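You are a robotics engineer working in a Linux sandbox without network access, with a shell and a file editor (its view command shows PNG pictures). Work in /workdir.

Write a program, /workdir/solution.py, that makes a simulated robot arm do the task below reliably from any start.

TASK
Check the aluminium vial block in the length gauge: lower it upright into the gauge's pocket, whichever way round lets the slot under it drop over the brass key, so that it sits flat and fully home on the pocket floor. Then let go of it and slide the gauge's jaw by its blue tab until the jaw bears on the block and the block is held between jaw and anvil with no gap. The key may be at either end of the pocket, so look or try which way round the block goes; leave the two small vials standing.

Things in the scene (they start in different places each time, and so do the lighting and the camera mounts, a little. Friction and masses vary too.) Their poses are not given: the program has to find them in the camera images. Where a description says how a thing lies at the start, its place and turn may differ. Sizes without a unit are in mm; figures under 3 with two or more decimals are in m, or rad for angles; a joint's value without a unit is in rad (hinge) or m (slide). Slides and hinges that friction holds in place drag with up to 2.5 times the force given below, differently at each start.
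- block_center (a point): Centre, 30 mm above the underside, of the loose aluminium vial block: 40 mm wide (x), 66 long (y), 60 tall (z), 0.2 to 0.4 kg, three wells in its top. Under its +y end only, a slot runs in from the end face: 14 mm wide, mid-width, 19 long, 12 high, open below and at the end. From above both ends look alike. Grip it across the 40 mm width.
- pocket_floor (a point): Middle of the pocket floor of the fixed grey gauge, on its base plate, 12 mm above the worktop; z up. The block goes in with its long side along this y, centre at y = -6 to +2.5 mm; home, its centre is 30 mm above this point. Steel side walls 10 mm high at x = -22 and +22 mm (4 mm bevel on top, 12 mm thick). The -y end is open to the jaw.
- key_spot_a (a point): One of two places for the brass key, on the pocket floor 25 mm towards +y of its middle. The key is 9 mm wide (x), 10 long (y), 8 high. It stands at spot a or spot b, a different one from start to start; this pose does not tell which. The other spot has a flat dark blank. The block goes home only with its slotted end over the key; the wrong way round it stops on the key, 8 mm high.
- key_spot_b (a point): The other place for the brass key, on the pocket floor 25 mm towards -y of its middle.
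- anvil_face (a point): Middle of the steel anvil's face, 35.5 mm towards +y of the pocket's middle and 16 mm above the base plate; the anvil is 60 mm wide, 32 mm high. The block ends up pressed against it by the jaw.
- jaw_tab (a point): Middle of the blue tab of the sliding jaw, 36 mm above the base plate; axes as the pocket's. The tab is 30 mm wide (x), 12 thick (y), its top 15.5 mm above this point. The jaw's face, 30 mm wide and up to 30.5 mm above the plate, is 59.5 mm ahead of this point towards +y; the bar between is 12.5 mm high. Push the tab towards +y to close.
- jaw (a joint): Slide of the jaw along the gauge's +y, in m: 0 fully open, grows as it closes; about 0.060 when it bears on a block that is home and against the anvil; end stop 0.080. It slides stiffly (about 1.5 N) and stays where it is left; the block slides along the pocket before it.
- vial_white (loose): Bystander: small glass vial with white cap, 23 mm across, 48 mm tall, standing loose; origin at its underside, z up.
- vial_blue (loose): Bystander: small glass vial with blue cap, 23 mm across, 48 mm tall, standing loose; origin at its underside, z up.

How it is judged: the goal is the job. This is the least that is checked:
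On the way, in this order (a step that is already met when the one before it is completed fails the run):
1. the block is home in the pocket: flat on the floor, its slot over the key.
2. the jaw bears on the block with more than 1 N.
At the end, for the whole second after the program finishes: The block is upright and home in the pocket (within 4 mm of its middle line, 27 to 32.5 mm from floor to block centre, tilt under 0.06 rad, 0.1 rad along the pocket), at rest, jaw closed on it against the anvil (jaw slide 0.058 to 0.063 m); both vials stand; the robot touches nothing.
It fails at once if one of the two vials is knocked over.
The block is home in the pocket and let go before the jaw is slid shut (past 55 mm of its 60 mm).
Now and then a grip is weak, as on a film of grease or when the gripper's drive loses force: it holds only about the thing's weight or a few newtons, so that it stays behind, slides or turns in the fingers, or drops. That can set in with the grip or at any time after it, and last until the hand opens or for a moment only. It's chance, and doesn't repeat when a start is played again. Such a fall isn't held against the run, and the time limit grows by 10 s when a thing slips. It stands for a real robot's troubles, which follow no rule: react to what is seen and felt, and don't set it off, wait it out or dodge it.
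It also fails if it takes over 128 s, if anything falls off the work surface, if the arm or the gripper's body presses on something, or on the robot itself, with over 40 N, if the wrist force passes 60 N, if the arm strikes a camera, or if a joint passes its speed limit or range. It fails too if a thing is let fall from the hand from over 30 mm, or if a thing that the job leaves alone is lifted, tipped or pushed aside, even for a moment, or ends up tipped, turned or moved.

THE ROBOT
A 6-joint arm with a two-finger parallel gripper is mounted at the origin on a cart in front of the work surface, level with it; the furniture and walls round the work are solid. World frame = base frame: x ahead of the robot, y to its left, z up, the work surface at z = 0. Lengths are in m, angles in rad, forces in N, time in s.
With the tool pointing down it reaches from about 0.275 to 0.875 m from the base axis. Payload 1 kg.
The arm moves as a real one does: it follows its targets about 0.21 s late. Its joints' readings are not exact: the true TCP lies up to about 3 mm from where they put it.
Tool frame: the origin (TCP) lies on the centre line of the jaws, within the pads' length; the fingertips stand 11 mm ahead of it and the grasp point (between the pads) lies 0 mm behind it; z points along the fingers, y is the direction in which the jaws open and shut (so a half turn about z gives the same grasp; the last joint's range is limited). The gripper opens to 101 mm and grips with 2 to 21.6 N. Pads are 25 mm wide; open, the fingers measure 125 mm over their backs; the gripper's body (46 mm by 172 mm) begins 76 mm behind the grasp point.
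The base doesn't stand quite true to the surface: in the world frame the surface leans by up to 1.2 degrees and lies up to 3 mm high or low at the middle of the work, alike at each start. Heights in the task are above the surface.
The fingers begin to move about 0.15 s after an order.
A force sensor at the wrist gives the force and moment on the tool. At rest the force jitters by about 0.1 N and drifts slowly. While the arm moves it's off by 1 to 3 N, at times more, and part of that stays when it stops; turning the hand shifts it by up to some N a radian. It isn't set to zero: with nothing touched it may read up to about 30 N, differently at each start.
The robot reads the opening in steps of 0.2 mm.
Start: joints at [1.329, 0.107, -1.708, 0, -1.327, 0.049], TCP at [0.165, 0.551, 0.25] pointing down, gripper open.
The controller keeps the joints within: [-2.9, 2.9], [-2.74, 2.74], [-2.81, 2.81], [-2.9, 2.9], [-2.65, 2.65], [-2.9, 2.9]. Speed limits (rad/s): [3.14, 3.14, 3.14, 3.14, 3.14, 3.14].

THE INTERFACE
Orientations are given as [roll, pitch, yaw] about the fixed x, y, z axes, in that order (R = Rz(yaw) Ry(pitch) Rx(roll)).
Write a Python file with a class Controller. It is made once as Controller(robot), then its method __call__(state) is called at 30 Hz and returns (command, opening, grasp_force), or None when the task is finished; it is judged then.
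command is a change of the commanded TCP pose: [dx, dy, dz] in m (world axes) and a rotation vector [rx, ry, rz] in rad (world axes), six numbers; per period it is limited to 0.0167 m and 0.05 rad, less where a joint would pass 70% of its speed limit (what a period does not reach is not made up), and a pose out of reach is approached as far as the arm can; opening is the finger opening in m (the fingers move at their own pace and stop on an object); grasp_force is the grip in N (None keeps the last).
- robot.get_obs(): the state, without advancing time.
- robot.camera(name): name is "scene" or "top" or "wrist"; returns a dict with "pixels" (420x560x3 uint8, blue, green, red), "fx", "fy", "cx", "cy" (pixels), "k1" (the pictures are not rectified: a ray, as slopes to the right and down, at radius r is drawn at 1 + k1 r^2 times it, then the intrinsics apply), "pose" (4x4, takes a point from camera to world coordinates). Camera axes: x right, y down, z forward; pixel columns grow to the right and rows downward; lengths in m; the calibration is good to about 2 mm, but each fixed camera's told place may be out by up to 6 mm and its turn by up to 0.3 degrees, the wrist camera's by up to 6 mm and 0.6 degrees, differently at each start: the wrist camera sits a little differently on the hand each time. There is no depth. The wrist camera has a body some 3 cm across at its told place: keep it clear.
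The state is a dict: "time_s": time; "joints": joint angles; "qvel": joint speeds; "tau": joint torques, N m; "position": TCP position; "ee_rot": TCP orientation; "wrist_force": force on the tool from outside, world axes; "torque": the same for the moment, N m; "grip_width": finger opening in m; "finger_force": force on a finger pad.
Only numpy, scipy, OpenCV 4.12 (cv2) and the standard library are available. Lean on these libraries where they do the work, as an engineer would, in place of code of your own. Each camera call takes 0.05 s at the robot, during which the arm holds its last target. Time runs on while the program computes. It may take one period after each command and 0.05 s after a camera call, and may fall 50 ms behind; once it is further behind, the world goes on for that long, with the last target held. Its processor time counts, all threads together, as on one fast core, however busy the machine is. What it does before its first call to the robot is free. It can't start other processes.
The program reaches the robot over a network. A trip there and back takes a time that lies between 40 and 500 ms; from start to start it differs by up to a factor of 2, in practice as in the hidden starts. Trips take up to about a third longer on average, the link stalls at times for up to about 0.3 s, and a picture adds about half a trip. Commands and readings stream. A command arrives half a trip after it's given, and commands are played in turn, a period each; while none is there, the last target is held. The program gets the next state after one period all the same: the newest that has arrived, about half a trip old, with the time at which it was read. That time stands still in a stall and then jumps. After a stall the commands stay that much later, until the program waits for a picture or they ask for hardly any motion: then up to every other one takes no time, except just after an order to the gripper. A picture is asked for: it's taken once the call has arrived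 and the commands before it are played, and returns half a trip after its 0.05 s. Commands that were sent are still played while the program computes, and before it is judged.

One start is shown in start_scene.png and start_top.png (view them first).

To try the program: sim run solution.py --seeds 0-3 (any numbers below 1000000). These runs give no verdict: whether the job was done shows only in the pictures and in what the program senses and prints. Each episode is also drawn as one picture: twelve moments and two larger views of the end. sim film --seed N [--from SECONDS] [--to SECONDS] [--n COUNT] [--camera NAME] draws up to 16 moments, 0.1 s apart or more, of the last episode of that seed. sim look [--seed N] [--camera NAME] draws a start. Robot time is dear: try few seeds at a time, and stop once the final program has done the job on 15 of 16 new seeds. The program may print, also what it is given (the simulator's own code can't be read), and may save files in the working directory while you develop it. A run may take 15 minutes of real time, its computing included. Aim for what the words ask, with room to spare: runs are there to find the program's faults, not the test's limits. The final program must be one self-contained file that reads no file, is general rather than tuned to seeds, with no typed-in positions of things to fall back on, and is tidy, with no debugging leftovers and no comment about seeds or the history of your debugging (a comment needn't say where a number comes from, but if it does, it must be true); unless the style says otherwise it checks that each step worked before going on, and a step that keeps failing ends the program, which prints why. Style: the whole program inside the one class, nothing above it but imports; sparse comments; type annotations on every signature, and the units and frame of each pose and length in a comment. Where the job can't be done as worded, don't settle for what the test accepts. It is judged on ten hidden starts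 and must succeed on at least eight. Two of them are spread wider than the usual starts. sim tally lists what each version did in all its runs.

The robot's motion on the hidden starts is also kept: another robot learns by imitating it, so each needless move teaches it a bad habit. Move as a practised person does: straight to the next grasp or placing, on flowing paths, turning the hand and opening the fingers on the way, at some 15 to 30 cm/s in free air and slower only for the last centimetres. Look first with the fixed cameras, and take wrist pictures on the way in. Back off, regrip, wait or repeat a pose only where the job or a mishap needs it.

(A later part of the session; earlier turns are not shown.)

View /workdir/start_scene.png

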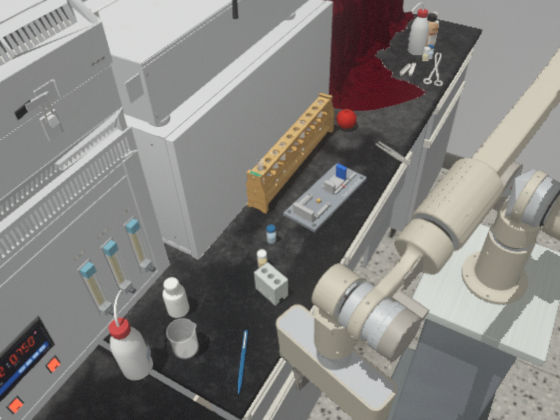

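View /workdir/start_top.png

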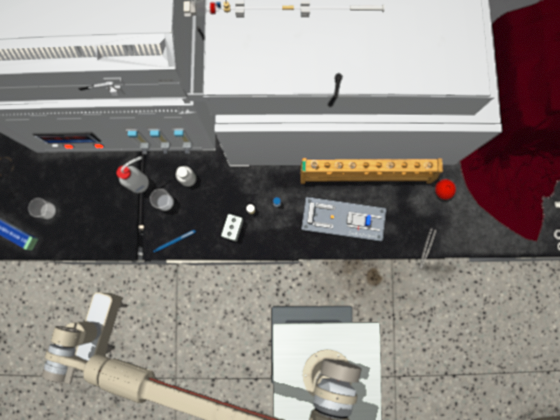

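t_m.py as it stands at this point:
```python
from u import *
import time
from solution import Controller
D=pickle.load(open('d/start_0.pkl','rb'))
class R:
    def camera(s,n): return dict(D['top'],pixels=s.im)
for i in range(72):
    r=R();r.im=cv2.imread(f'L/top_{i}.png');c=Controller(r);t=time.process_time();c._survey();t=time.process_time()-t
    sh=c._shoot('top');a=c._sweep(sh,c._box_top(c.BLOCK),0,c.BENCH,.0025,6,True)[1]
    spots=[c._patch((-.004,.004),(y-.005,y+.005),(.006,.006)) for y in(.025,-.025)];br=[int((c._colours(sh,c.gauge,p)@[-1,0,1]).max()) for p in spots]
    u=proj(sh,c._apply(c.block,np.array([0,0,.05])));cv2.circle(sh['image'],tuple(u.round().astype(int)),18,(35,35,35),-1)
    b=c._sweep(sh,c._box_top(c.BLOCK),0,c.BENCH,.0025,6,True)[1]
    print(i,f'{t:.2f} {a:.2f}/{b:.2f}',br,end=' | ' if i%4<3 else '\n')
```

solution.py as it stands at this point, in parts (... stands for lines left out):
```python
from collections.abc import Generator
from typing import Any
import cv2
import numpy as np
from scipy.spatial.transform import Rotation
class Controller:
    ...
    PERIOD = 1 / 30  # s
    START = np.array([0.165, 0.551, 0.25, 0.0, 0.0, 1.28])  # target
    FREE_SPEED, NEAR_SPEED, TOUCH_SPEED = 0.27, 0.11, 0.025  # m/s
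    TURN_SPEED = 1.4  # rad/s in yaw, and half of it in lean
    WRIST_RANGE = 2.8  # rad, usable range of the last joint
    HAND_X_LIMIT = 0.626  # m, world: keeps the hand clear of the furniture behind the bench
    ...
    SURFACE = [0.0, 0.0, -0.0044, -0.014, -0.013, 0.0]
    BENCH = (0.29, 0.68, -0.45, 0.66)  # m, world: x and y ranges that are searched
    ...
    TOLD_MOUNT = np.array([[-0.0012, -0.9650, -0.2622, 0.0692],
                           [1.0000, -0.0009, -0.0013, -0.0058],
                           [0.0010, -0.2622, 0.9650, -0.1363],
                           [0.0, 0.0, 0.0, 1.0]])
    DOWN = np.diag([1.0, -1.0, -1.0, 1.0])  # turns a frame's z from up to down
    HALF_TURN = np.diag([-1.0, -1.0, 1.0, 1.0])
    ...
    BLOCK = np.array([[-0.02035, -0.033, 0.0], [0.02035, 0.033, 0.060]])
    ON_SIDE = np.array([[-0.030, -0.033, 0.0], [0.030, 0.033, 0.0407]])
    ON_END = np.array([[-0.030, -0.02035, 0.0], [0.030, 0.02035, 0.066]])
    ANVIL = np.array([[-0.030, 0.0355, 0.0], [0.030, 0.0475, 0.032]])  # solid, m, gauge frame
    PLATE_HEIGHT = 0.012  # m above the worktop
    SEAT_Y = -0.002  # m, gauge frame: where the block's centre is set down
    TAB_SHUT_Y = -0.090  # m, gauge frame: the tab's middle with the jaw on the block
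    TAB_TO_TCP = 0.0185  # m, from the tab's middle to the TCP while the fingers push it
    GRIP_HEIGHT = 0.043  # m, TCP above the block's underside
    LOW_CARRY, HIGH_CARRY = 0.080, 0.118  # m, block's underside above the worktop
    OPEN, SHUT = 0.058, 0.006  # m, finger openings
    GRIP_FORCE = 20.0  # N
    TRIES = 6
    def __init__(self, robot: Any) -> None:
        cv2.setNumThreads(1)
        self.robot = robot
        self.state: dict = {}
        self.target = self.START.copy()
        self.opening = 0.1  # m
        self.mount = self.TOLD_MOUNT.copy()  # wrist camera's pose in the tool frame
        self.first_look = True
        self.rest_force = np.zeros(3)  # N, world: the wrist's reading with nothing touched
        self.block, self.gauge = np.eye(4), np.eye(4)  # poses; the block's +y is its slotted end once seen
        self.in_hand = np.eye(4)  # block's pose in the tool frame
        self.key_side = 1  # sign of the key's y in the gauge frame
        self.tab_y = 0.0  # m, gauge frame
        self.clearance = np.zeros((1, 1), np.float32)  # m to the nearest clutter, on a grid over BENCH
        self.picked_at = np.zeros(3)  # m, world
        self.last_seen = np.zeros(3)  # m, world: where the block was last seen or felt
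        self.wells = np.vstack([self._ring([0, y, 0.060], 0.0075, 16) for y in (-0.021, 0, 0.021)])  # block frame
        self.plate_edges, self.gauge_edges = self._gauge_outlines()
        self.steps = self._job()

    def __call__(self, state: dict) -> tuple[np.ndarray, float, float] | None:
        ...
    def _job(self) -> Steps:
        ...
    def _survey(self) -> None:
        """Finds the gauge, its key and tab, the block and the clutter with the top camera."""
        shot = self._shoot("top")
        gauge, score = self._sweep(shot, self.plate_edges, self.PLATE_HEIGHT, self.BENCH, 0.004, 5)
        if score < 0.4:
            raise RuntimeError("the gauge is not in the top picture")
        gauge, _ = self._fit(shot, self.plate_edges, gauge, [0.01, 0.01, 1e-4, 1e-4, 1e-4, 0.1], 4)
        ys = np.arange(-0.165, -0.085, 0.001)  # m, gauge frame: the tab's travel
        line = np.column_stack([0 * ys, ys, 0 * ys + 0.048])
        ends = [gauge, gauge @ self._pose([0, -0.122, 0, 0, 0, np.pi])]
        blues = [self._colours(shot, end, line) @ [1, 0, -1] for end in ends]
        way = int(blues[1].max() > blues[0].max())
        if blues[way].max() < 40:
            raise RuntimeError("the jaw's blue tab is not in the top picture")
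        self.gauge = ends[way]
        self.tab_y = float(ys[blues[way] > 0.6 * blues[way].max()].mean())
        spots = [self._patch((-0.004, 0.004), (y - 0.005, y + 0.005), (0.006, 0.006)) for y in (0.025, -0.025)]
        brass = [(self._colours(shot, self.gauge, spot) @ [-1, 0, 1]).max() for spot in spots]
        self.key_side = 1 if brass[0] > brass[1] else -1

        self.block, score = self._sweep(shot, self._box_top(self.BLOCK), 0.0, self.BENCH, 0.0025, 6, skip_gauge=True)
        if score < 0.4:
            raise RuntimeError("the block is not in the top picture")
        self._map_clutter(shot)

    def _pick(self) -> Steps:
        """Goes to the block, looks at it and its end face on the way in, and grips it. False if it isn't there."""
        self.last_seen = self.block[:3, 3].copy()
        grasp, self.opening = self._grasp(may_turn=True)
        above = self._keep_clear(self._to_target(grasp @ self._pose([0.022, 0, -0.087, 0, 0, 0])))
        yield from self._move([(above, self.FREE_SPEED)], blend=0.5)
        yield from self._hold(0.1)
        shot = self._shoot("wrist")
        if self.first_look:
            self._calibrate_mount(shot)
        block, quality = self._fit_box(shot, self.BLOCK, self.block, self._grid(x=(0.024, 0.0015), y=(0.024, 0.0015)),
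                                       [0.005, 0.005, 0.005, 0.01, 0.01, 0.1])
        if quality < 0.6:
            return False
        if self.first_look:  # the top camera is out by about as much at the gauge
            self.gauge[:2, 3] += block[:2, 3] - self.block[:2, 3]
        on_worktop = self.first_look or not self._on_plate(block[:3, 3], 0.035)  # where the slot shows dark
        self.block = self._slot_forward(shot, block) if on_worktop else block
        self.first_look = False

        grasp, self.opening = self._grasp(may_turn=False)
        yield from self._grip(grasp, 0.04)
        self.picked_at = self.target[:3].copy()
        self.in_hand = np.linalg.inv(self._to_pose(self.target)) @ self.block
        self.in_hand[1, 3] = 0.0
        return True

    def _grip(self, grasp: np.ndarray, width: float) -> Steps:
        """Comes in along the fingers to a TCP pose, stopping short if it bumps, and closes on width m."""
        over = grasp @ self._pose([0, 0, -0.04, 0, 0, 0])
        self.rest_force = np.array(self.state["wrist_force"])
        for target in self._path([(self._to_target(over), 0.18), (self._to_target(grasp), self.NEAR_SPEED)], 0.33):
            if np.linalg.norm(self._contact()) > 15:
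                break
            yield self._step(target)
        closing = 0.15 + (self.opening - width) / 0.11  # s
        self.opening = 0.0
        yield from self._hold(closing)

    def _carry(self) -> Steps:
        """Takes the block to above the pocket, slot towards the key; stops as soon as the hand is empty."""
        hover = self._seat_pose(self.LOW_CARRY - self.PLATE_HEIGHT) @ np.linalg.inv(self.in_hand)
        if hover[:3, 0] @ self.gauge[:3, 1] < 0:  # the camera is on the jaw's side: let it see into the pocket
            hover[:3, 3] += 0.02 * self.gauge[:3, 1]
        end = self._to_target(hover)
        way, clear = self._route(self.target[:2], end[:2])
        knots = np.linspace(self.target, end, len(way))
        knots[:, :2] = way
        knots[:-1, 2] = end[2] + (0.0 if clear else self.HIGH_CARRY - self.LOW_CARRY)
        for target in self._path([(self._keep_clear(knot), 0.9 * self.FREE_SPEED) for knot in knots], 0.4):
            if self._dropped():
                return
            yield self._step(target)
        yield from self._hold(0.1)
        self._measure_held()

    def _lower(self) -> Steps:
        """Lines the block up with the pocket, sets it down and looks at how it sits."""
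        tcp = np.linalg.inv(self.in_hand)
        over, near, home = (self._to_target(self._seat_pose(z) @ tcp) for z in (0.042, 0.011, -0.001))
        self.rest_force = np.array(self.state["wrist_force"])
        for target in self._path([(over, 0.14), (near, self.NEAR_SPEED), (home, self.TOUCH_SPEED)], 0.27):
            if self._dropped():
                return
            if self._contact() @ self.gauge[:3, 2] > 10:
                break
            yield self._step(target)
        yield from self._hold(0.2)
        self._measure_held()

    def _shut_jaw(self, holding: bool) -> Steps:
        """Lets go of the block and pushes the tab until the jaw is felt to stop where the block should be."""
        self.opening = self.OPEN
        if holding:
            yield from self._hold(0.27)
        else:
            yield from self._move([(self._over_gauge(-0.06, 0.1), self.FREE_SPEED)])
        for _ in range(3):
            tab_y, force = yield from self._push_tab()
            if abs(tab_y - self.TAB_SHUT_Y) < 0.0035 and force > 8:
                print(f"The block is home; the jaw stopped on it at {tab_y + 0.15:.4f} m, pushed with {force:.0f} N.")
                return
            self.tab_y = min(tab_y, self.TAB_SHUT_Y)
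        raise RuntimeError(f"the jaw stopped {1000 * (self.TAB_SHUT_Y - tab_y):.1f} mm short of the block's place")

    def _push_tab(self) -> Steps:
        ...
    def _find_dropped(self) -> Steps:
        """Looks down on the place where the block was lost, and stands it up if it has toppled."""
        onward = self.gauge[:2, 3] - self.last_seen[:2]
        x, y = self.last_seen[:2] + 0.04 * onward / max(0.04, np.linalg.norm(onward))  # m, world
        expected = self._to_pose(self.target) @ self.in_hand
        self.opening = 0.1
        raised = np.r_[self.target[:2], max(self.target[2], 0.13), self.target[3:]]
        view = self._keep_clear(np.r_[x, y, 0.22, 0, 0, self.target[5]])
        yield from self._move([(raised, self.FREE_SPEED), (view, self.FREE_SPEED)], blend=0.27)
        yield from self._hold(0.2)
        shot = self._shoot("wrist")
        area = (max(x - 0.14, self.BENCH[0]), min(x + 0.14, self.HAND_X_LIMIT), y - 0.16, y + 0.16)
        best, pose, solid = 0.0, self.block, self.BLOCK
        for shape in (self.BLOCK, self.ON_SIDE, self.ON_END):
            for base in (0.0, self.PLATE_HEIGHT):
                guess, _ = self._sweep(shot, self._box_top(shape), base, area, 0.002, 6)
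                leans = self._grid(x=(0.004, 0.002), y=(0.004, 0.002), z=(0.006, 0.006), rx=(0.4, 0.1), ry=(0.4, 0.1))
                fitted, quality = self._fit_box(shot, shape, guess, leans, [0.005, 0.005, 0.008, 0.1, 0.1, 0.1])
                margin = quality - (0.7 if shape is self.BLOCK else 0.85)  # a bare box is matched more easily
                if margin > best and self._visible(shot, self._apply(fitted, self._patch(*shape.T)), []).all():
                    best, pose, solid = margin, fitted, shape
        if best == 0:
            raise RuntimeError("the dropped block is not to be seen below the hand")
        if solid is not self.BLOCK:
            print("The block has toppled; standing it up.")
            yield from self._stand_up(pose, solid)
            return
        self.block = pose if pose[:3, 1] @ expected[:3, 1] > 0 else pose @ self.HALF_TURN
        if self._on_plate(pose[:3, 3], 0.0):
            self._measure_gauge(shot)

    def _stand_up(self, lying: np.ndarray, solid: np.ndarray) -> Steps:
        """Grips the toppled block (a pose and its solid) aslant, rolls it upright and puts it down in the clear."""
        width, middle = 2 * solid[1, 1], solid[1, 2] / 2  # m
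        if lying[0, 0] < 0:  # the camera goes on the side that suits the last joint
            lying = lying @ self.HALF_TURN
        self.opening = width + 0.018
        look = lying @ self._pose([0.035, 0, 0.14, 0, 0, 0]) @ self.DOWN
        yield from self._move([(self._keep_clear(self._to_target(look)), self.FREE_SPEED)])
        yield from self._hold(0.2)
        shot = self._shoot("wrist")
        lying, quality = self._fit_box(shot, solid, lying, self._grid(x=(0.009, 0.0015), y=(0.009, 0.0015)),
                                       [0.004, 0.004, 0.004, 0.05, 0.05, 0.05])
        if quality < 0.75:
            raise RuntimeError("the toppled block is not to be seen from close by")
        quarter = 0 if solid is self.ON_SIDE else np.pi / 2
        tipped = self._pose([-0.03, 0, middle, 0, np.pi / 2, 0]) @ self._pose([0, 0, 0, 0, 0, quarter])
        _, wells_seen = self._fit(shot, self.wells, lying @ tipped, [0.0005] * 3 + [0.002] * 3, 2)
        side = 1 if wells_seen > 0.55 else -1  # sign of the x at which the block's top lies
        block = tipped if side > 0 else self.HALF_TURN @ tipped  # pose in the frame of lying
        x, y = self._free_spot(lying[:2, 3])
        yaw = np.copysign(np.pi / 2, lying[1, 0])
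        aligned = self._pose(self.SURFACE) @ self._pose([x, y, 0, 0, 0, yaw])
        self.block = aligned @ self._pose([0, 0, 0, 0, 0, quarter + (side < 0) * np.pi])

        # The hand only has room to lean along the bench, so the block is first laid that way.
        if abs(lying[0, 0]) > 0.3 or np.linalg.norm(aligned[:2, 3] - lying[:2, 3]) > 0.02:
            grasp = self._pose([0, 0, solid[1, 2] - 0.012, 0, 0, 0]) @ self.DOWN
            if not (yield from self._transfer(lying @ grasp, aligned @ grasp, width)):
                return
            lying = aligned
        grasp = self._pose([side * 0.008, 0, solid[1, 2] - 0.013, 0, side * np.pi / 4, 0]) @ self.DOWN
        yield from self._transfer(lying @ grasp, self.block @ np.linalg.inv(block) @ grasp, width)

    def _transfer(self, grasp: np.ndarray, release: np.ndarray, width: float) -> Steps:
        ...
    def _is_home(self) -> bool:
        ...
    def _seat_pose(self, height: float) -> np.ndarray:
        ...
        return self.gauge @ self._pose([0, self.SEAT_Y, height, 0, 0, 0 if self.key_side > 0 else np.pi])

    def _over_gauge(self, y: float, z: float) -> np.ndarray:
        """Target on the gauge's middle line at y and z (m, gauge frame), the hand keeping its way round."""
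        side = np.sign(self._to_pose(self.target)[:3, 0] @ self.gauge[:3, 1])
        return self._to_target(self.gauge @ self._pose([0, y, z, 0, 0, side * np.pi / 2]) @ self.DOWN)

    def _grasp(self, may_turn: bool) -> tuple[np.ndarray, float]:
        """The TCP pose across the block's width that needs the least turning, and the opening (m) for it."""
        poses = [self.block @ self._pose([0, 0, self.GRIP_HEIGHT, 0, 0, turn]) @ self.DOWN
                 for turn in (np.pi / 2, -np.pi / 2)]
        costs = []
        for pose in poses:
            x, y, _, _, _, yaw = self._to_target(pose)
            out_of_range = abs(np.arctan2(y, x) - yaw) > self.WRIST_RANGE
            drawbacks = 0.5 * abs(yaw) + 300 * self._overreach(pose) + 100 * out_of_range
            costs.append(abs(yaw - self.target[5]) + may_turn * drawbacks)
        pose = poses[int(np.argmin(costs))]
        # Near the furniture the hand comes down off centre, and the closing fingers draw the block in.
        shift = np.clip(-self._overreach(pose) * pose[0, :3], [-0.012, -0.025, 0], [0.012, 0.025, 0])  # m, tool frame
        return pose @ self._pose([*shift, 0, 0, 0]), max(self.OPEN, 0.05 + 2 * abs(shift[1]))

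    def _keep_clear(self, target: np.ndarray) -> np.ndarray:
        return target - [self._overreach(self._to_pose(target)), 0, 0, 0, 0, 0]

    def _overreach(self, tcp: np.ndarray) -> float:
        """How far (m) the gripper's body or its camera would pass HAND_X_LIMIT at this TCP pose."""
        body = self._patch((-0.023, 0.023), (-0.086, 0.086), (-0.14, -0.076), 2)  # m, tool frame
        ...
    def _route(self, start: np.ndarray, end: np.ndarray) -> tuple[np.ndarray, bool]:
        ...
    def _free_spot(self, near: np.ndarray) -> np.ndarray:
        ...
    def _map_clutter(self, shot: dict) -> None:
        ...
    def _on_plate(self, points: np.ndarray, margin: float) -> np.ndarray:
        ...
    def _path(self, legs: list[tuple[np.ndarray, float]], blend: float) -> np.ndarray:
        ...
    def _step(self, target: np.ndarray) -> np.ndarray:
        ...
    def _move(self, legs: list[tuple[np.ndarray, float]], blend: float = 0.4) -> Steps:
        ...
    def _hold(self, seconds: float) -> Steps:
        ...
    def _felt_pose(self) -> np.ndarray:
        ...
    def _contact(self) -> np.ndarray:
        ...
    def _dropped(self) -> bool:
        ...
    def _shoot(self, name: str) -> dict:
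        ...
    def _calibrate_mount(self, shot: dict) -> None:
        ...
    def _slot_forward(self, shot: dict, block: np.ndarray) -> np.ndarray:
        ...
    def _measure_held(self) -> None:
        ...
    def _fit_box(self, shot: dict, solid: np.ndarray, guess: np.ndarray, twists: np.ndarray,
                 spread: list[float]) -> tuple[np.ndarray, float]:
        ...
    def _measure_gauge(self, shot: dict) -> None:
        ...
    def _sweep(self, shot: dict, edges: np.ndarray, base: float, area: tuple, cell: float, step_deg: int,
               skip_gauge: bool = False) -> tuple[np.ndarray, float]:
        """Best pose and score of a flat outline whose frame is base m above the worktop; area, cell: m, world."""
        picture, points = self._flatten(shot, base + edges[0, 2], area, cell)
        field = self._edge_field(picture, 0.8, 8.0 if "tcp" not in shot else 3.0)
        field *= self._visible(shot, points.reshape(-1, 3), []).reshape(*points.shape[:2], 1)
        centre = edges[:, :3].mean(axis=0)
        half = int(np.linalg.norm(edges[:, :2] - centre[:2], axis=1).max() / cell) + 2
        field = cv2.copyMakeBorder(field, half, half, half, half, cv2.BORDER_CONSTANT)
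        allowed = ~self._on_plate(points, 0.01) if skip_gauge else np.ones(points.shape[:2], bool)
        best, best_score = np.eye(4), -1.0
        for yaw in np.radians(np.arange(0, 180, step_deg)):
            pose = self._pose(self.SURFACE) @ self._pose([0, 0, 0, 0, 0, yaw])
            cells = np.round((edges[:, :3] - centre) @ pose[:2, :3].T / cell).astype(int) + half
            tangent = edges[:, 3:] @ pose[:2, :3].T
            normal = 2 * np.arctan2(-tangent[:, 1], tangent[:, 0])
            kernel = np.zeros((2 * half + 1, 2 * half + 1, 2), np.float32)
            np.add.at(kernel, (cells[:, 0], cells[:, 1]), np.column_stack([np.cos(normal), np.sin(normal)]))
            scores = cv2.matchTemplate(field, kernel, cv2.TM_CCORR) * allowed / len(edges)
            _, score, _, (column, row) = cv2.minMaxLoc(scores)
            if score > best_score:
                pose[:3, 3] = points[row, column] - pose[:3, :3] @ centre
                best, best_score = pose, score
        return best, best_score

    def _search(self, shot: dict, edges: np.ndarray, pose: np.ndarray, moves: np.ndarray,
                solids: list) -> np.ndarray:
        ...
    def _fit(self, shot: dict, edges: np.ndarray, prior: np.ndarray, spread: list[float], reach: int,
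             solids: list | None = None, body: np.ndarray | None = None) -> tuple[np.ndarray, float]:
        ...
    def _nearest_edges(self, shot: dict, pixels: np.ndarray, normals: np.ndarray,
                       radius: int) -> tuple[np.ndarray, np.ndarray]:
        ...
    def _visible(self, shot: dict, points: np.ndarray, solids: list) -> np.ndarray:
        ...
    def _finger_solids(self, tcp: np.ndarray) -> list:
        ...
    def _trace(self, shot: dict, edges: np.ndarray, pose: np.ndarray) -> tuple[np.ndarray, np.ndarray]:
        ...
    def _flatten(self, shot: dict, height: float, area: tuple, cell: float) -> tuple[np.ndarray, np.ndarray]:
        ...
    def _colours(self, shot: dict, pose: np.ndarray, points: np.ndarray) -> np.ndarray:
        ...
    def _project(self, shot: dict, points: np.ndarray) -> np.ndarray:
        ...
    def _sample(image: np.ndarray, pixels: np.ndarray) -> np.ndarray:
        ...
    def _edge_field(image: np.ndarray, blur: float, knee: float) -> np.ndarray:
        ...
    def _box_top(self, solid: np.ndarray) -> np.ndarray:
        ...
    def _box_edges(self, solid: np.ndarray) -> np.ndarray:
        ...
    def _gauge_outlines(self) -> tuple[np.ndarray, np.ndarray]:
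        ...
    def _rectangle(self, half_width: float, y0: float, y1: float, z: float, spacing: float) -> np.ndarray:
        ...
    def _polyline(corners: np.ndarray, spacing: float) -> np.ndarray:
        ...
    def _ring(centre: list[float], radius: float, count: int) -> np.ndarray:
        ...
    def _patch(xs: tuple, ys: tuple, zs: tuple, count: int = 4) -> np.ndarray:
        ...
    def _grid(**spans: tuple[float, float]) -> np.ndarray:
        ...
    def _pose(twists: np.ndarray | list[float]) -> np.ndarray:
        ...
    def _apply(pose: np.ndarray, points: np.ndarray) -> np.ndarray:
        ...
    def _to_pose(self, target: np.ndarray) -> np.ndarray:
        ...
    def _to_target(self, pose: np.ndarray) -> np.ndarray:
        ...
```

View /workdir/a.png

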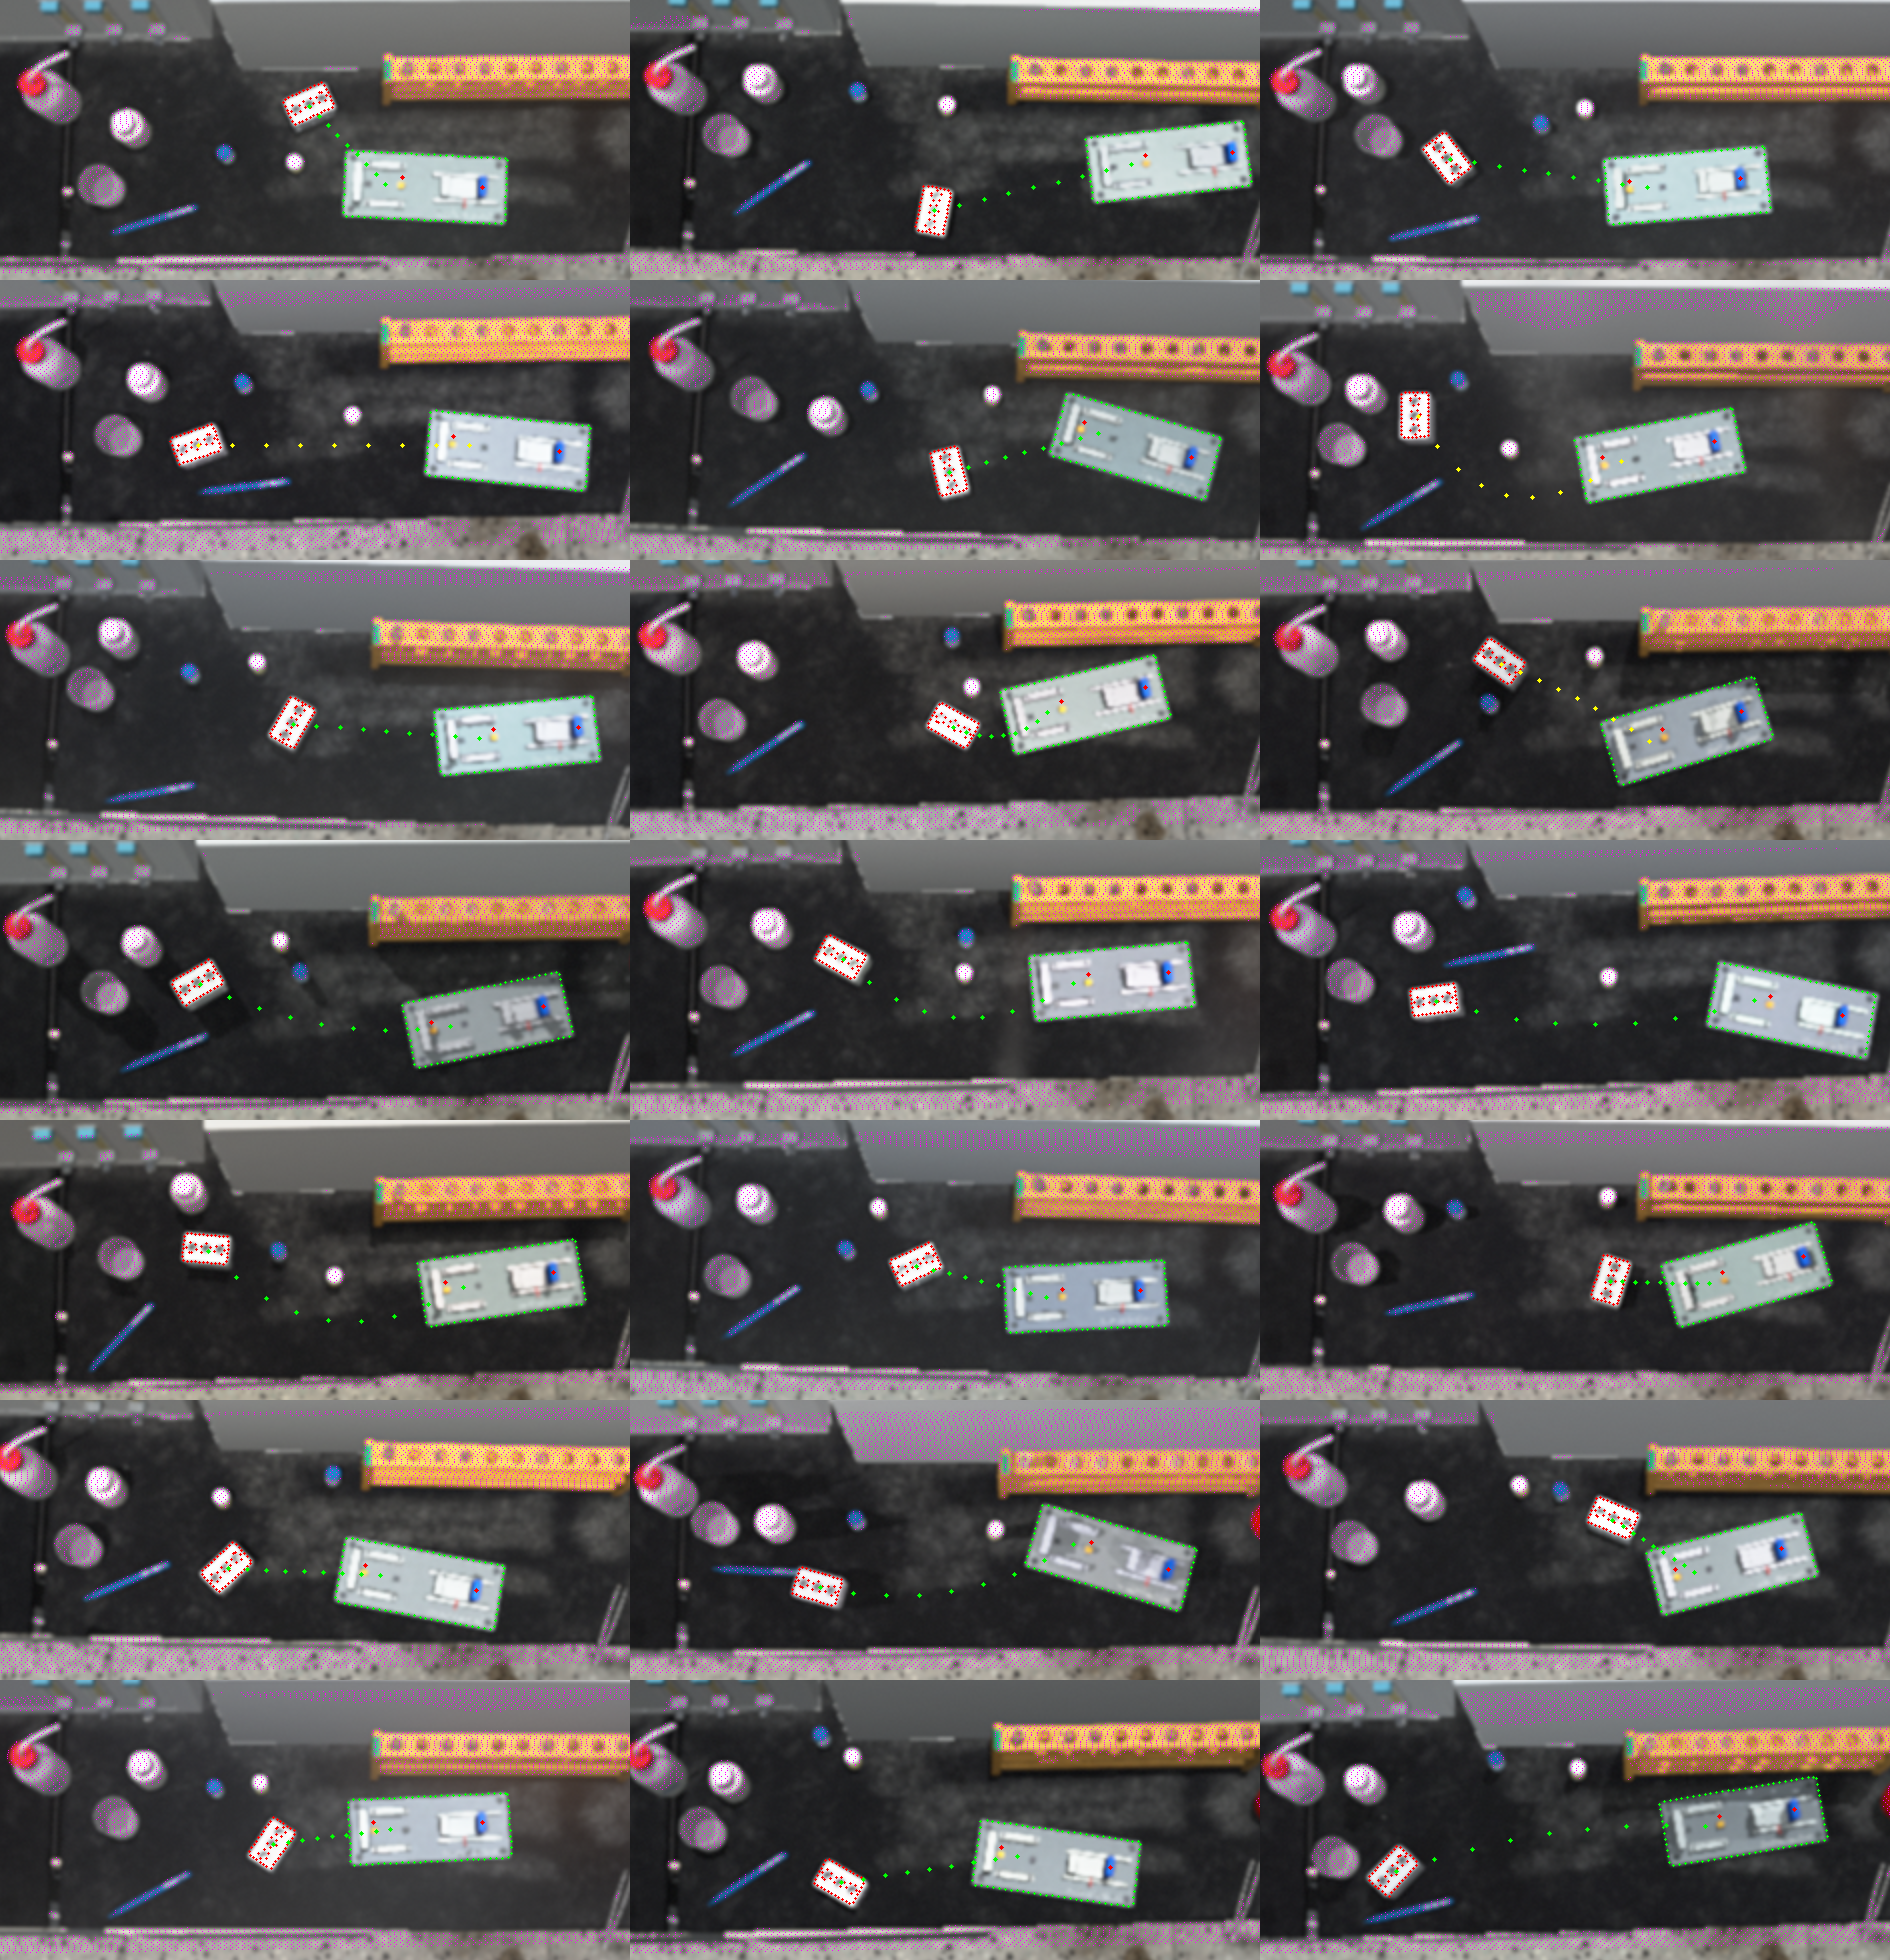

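```bash
cd /workdir; cat > ed.py <<'E'
s=open('solution.py').read()
def between(a,b,new):
    global s
    i=s.index(a);j=s.index(b,i);s=s[:i]+new+s[j:]
def rep(a,b):
    global s
    assert s.count(a)==1,(a,s.count(a));s=s.replace(a,b)
rep('''        allowed = ~self._on_plate(points, 0.01) if skip_gauge else np.ones(points.shape[:2], bool)
''','''        allowed = np.ptp(cv2.blur(picture, (9, 9)), axis=2) < 50  # the block and the plate are both grey
        if skip_gauge:
            allowed &= ~self._on_plate(points, 0.01)
''')
rep('''        grasp, self.opening = self._grasp(may_turn=True)
        above = self._keep_clear(self._to_target(grasp @ self._pose([0.022, 0, -0.087, 0, 0, 0])))
''','''        self.opening = self.OPEN
        vantage = self._pose([0.022, 0, -0.087, 0, 0, 0])  # m, tool frame: high, and out beyond the end face
        above = self._keep_clear(self._to_target(self._grasp(may_turn=True) @ vantage))
''')
rep('''        grasp, self.opening = self._grasp(may_turn=False)
''','''        grasp, self.opening = self._ease_from_furniture(self._grasp(may_turn=False))
''')
rep('''        self.in_hand = np.linalg.inv(self._to_pose(self.target)) @ self.block
        self.in_hand[1, 3] = 0.0
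''','''        # The pads square the block up and centre it.
        held = np.linalg.inv(self._to_pose(self.target)) @ self.block
        squaring, _ = Rotation.align_vectors([0, np.sign(held[1, 0]), 0], held[:3, 0])
        self.in_hand = self._pose([0, 0, 0, *squaring.as_rotvec()]) @ held
        self.in_hand[1, 3] = 0.0
''')
rep('''def _grasp(self, may_turn: bool) -> tuple[np.ndarray, float]:
        """The TCP pose across the block's width that needs the least turning, and the opening (m) for it."""''','''def _grasp(self, may_turn: bool) -> np.ndarray:
        """Of the two TCP poses across the block's width, the handier one, or else the nearer one."""''')
between("        pose = poses[int(np.argmin(costs))]","    def _keep_clear(",'''        return poses[int(np.argmin(costs))]

    def _ease_from_furniture(self, grasp: np.ndarray) -> tuple[np.ndarray, float]:
        """Leans a TCP pose away from the furniture and, if need be, sets it off centre; also gives the opening (m)."""
        lean = min(0.2, self._overreach(grasp) / 0.08)  # rad
        pose = grasp.copy()
        pose[:3, :3] = Rotation.from_rotvec([0, -lean, 0]).as_matrix() @ grasp[:3, :3]
        shift = np.clip(-self._overreach(pose) * pose[0, :3], [-0.012, -0.02, 0], [0.012, 0.02, 0])  # m, tool frame
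        return pose @ self._pose([*shift, 0, 0, 0]), max(self.OPEN, 0.05 + 0.04 * lean + 2 * abs(shift[1]))

''')
rep('''        over = grasp @ self._pose([0, 0, -0.04, 0, 0, 0])
''','''        over = grasp @ self._pose([0, 0, -0.04, 0, 0, 0])  # m, tool frame
''')
rep('''for z in (0.042, 0.011, -0.001))
''','''for z in (0.042, 0.011, -0.001))  # m
''')
rep('''hover[:3, 3] += 0.02 * self.gauge[:3, 1]''','''hover[:3, 3] += 0.02 * self.gauge[:3, 1]  # m, world''')
rep('''# block frame
''','''# m, block frame
''')
rep('''np.pi])]
        blues''','''np.pi])]  # the plate alone fits either way round
        blues''')
rep('''        spots = [self._patch((-0.004''','''        # The tops of the key's two places: m, gauge frame.
        spots = [self._patch((-0.004''')
rep('''        look = lying @ self._pose([0.035, 0, 0.14, 0, 0, 0]) @ self.DOWN
''','''        look = lying @ self._pose([0.035, 0, 0.14, 0, 0, 0]) @ self.DOWN  # m, frame of lying, as are the grasps
''')
rep('''max(self.target[2], 0.13), self.target[3:]]
''','''max(self.target[2], 0.13), self.target[3:]]  # targets, m, world
''')
open('solution.py','w').write(s)
E
python3 ed.py; awk 'length>120' solution.py; python3 t_m.py | tr '|' '\n' | awk '{split($3,a,"/"); if(a[1]-a[2]<m||!m)m=a[1]-a[2]; if(a[1]<l||!l)l=a[1]} END{print "min margin",m,"min score",l}'; cat solution.py wrap.py > dbg.py; for s in 44 9 53; do sim run dbg.py --seeds $s; done
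```

```text
min margin 0.21 min score 0.62
seed 44: ran (44.0 s, 1.45 s of it while the program computed)
  peaks (forces smoothed over 0.04 s; joint_speed as a share of its limit): {'wrist_N': 20.37, 'joint_speed': 0.52}
  printed:
    tag 54622
    t=0.0 fit226 q=1.00 [445.9  62.1  12.6] up [-0.013  0.014] yaw 0.283
    t=3.8 fit76 q=0.67 [536.3 307.9 132.2] up [ 0.01  -0.017] yaw 0.942
    t=3.8 fit268 q=0.83 [558.9 281.5   0.7] up [-0.005  0.029] yaw 2.509
      shades [59, 153, 152] mount [ 2.5 -1.1  2.9] told [-0.6 -2.8 -0.4]
    t=8.7 fit268 q=0.72 [434.9  83.4  82.5] up [-0.007 -0.043] yaw -2.798
    t=8.7 fit448 q=0.98 [438.4  61.9  12.4] up [-0.017  0.021] yaw 0.271
      held None [-9.2  1.6 46.4] [0.166 0.007] in gauge [ 3.2 19.9 70.7] [-0.007 -0.065] -0.072
    t=10.9 fit268 q=0.83 [441.2  64.7  18.7] up [ 0.008 -0.076] yaw -2.872
    t=10.9 fit448 q=0.98 [439.1  62.   11.8] up [-0.013  0.012] yaw 0.273
      held None [-14.6   1.5  44.9] [0.27  0.003] in gauge [2.8 2.  6.9] [-0.004 -0.091] 0.004
    The block stops above the floor; trying it the other way round.
    t=14.8 fit268 q=0.82 [437.3  58.   78.1] up [-0.002  0.029] yaw 0.234
    t=14.8 fit448 q=0.89 [439.6  59.5  12.6] up [-0.012  0.019] yaw 0.278
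      held None [-14.6   1.3  44.9] [0.271 0.003] in gauge [-2.2 -2.2 65.5] [0.012 0.007] -0.044
    t=17.1 fit268 q=0.29 [448.   46.4  32.8] up [-0.022  0.012] yaw 0.335
    t=17.1 fit448 q=0.88 [439.6  59.8  12.3] up [-0.015  0.024] yaw 0.272
      held None [-14.6   1.3  44.9] [0.271 0.003] in gauge [  4.  -10.4   6. ] [-0.005  0.006] 0.006
    The block stops above the floor; trying it the other way round.
    t=21.2 fit268 q=0.14 [425.3  99.6  81.2] up [ 0.059 -0.151] yaw -2.811
    t=21.2 fit448 q=0.84 [438.6  63.6  11.6] up [-0.014  0.018] yaw 0.268
      held None [-14.6   1.3  44.9] [0.271 0.003] in gauge [-2.4 17.  67.1] [ 0.016 -0.011] -0.054
    t=23.5 fit268 q=0.20 [434.6  84.4  17.5] up [ 0.049 -0.195] yaw -2.869
    t=23.5 fit448 q=0.98 [439.2  61.8  11.9] up [-0.011  0.01 ] yaw 0.274
      held None [-14.6   1.3  44.9] [0.271 0.003] in gauge [ 0.7 -1.3  6.1] [0.003 0.014] 0.006
    The block stops above the floor; trying it the other way round.
    t=27.6 fit268 q=0.20 [429.   89.6  85.9] up [ 0.1   -0.377] yaw 0.207
    t=27.6 fit448 q=0.81 [439.5  59.5  12.6] up [-0.014  0.021] yaw 0.276
      held None [-14.6   1.3  44.9] [0.271 0.003] in gauge [-1.8 -3.4 65.9] [0.012 0.002] -0.035
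    t=29.8 fit268 q=0.21 [435.3  85.2  32.8] up [ 0.096 -0.352] yaw 0.256
    t=29.8 fit448 q=0.87 [439.6  59.8  12.5] up [-0.017  0.026] yaw 0.272
      held None [-14.6   1.3  44.9] [0.271 0.003] in gauge [ 3.7 -7.   5.5] [-0.004  0.   ] 0.004
    The block stops above the floor; trying it the other way round.
    t=33.8 fit268 q=0.24 [433.6  73.7  91.8] up [-0.079  0.247] yaw -2.791
    t=33.8 fit448 q=0.84 [438.6  63.6  11.6] up [-0.015  0.016] yaw 0.269
      held None [-14.6   1.3  44.9] [0.271 0.003] in gauge [-2.3 17.6 67.4] [ 0.012 -0.005] -0.039
    t=36.1 fit268 q=0.17 [442.6  54.   25.3] up [-0.075  0.251] yaw -2.865
    t=36.1 fit448 q=0.98 [439.1  61.8  11.9] up [-0.01  0.01] yaw 0.274
      held None [-14.6   1.3  44.9] [0.271 0.003] in gauge [ 0.7 -0.8  5.8] [0.002 0.012] 0.006
    The block stops above the floor; trying it the other way round.
    t=40.2 fit268 q=0.23 [431.9  80.5  89.3] up [ 0.061 -0.215] yaw 0.214
    t=40.2 fit448 q=0.65 [439.6  59.7  12.6] up [-0.014  0.021] yaw 0.277
      held None [-14.6   1.3  44.9] [0.271 0.003] in gauge [-2.2 -3.4 65.7] [0.012 0.001] -0.032
    t=42.4 fit268 q=0.30 [441.3  61.8  22.5] up [ 0.003 -0.05 ] yaw 0.278
    t=42.4 fit448 q=0.85 [439.5  59.8  12.3] up [-0.016  0.023] yaw 0.272
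      held None [-14.6   1.3  44.9] [0.271 0.003] in gauge [ 3.6 -5.   5.3] [-0.003  0.001] 0.005
    The block stops above the floor; trying it the other way round.
    Stopped: the block did not go home in 6 tries
seed 44 drawn, picture: /workdir/pics/film_21_44.png
1 run
seed 9: ran (26.72 s, 0.8 s of it while the program computed)
  peaks (forces smoothed over 0.04 s; joint_speed as a share of its limit): {'wrist_N': 22.13, 'joint_speed': 0.45}
  printed:
    tag 49033
    t=0.0 fit226 q=1.00 [490.4 -30.5  14.4] up [-0.013  0.014] yaw 0.162
    t=3.4 fit76 q=0.87 [533.7 284.3 128.1] up [ 0.008 -0.016] yaw 1.767
    t=3.4 fit268 q=0.87 [557.2 253.4   1.9] up [-0.027  0.015] yaw 0.231
      shades [205, 205, 204] mount [-3.6 -0.2  0.2] told [ 3.6 -5.  -0.2]
    t=8.4 fit268 q=0.39 [479.   -9.7  83. ] up [-0.026 -0.028] yaw 0.209
    t=8.4 fit448 q=0.97 [482.3 -33.2  14.3] up [-0.013  0.013] yaw 0.154
      held None [ 2.  0. 43.] [-0.046 -0.   ] in gauge [ 1.1 19.3 69.8] [-0.012  0.005] 0.05
    t=10.4 fit268 q=0.55 [487.6 -36.6  23.6] up [-0.037  0.012] yaw 0.179
    t=10.4 fit448 q=0.97 [482.5 -32.5  14.3] up [-0.012  0.015] yaw 0.157
      held None [ 2.7  0.2 43.4] [-0.046  0.017] in gauge [ 4.5 -4.9  9.1] [-0.025  0.002] 0.022
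    The block stops above the floor; trying it the other way round.
    t=14.0 fit268 q=0.73 [481.9 -40.8  78. ] up [-0.002  0.101] yaw -3.067
    t=14.0 fit448 q=0.94 [482.7 -32.9  14.1] up [-0.013  0.015] yaw 0.158
      held None [-4.5 -0.3 47. ] [0.044 0.036] in gauge [-1.3 -8.7 63.8] [0.025 0.083] 0.083
    t=15.9 fit268 q=0.79 [484.1 -32.2  19. ] up [ 0.037 -0.053] yaw -2.963
    t=15.9 fit448 q=0.90 [482.7 -33.3  14.2] up [-0.015  0.013] yaw 0.154
      held None [ 0.1 -3.3 45.9] [-0.036  0.084] in gauge [1.7 0.8 4.8] [ 0.041 -0.074] -0.025
    The block stops above the floor; trying it the other way round.
    t=19.5 fit268 q=0.96 [476.9 -14.3  79.4] up [-0.032 -0.001] yaw 0.19
    t=19.5 fit448 q=0.97 [482.4 -33.   14.2] up [-0.014  0.016] yaw 0.155
      held None [ 0.4 -4.6 45.3] [-0.032  0.104] in gauge [-1.9 18.2 65.5] [-0.02  -0.014] 0.035
    t=21.5 fit268 q=0.92 [483.1 -35.1  13.6] up [-0.019  0.016] yaw 0.154
    t=21.5 fit448 q=0.97 [482.6 -32.6  14.3] up [-0.013  0.016] yaw 0.158
      held None [ 0.4 -4.8 45.1] [-0.033  0.109] in gauge [ 0.  -2.5 -0.8] [-0.006  0.001] -0.003
      push -0.1285 [-0.0901 15.3593]
    The block is home; the jaw stopped on it at 0.0599 m, pushed with 15 N.
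seed 9 drawn, picture: /workdir/pics/film_22_9.png
1 run
seed 53: ran (16.22 s, 0.56 s of it while the program computed)
  peaks (forces smoothed over 0.04 s; joint_speed as a share of its limit): {'wrist_N': 18.51, 'joint_speed': 0.41}
  printed:
    tag 99318
    t=0.0 fit226 q=1.00 [451.2  -4.4  13.6] up [-0.013  0.014] yaw 0.266
    t=4.0 fit76 q=0.86 [530.3 144.9 127. ] up [ 0.011 -0.014] yaw 1.151
    t=4.0 fit268 q=0.90 [525.7 120.5   1.2] up [-0.003  0.023] yaw 2.735
      shades [198, 197, 196] mount [-0.5  2.4 -3.9] told [ 1.7 -5.3 -1.2]
    t=8.5 fit268 q=0.97 [446.2  19.   82.1] up [-0.022  0.024] yaw 0.32
    t=8.5 fit448 q=0.98 [450.8  -0.2  13.8] up [-0.017  0.014] yaw 0.246
      held None [ 0.1 -0.  44.2] [-0.011  0.001] in gauge [ 1.1 18.6 68.6] [-0.003  0.012] 0.074
    t=10.6 fit268 q=0.94 [451.5  -2.4  13.2] up [-0.018  0.015] yaw 0.246
    t=10.6 fit448 q=0.96 [450.7  -0.1  13.8] up [-0.017  0.015] yaw 0.247
      held None [ 0.2 -0.  44.1] [-0.013  0.002] in gauge [ 0.2 -2.4 -0.6] [-0.001  0.   ] -0.001
      push -0.1305 [-0.0902 17.6107]
    The block is home; the jaw stopped on it at 0.0598 m, pushed with 18 N.
seed 53 drawn, picture: /workdir/pics/film_23_53.png
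1 run
```

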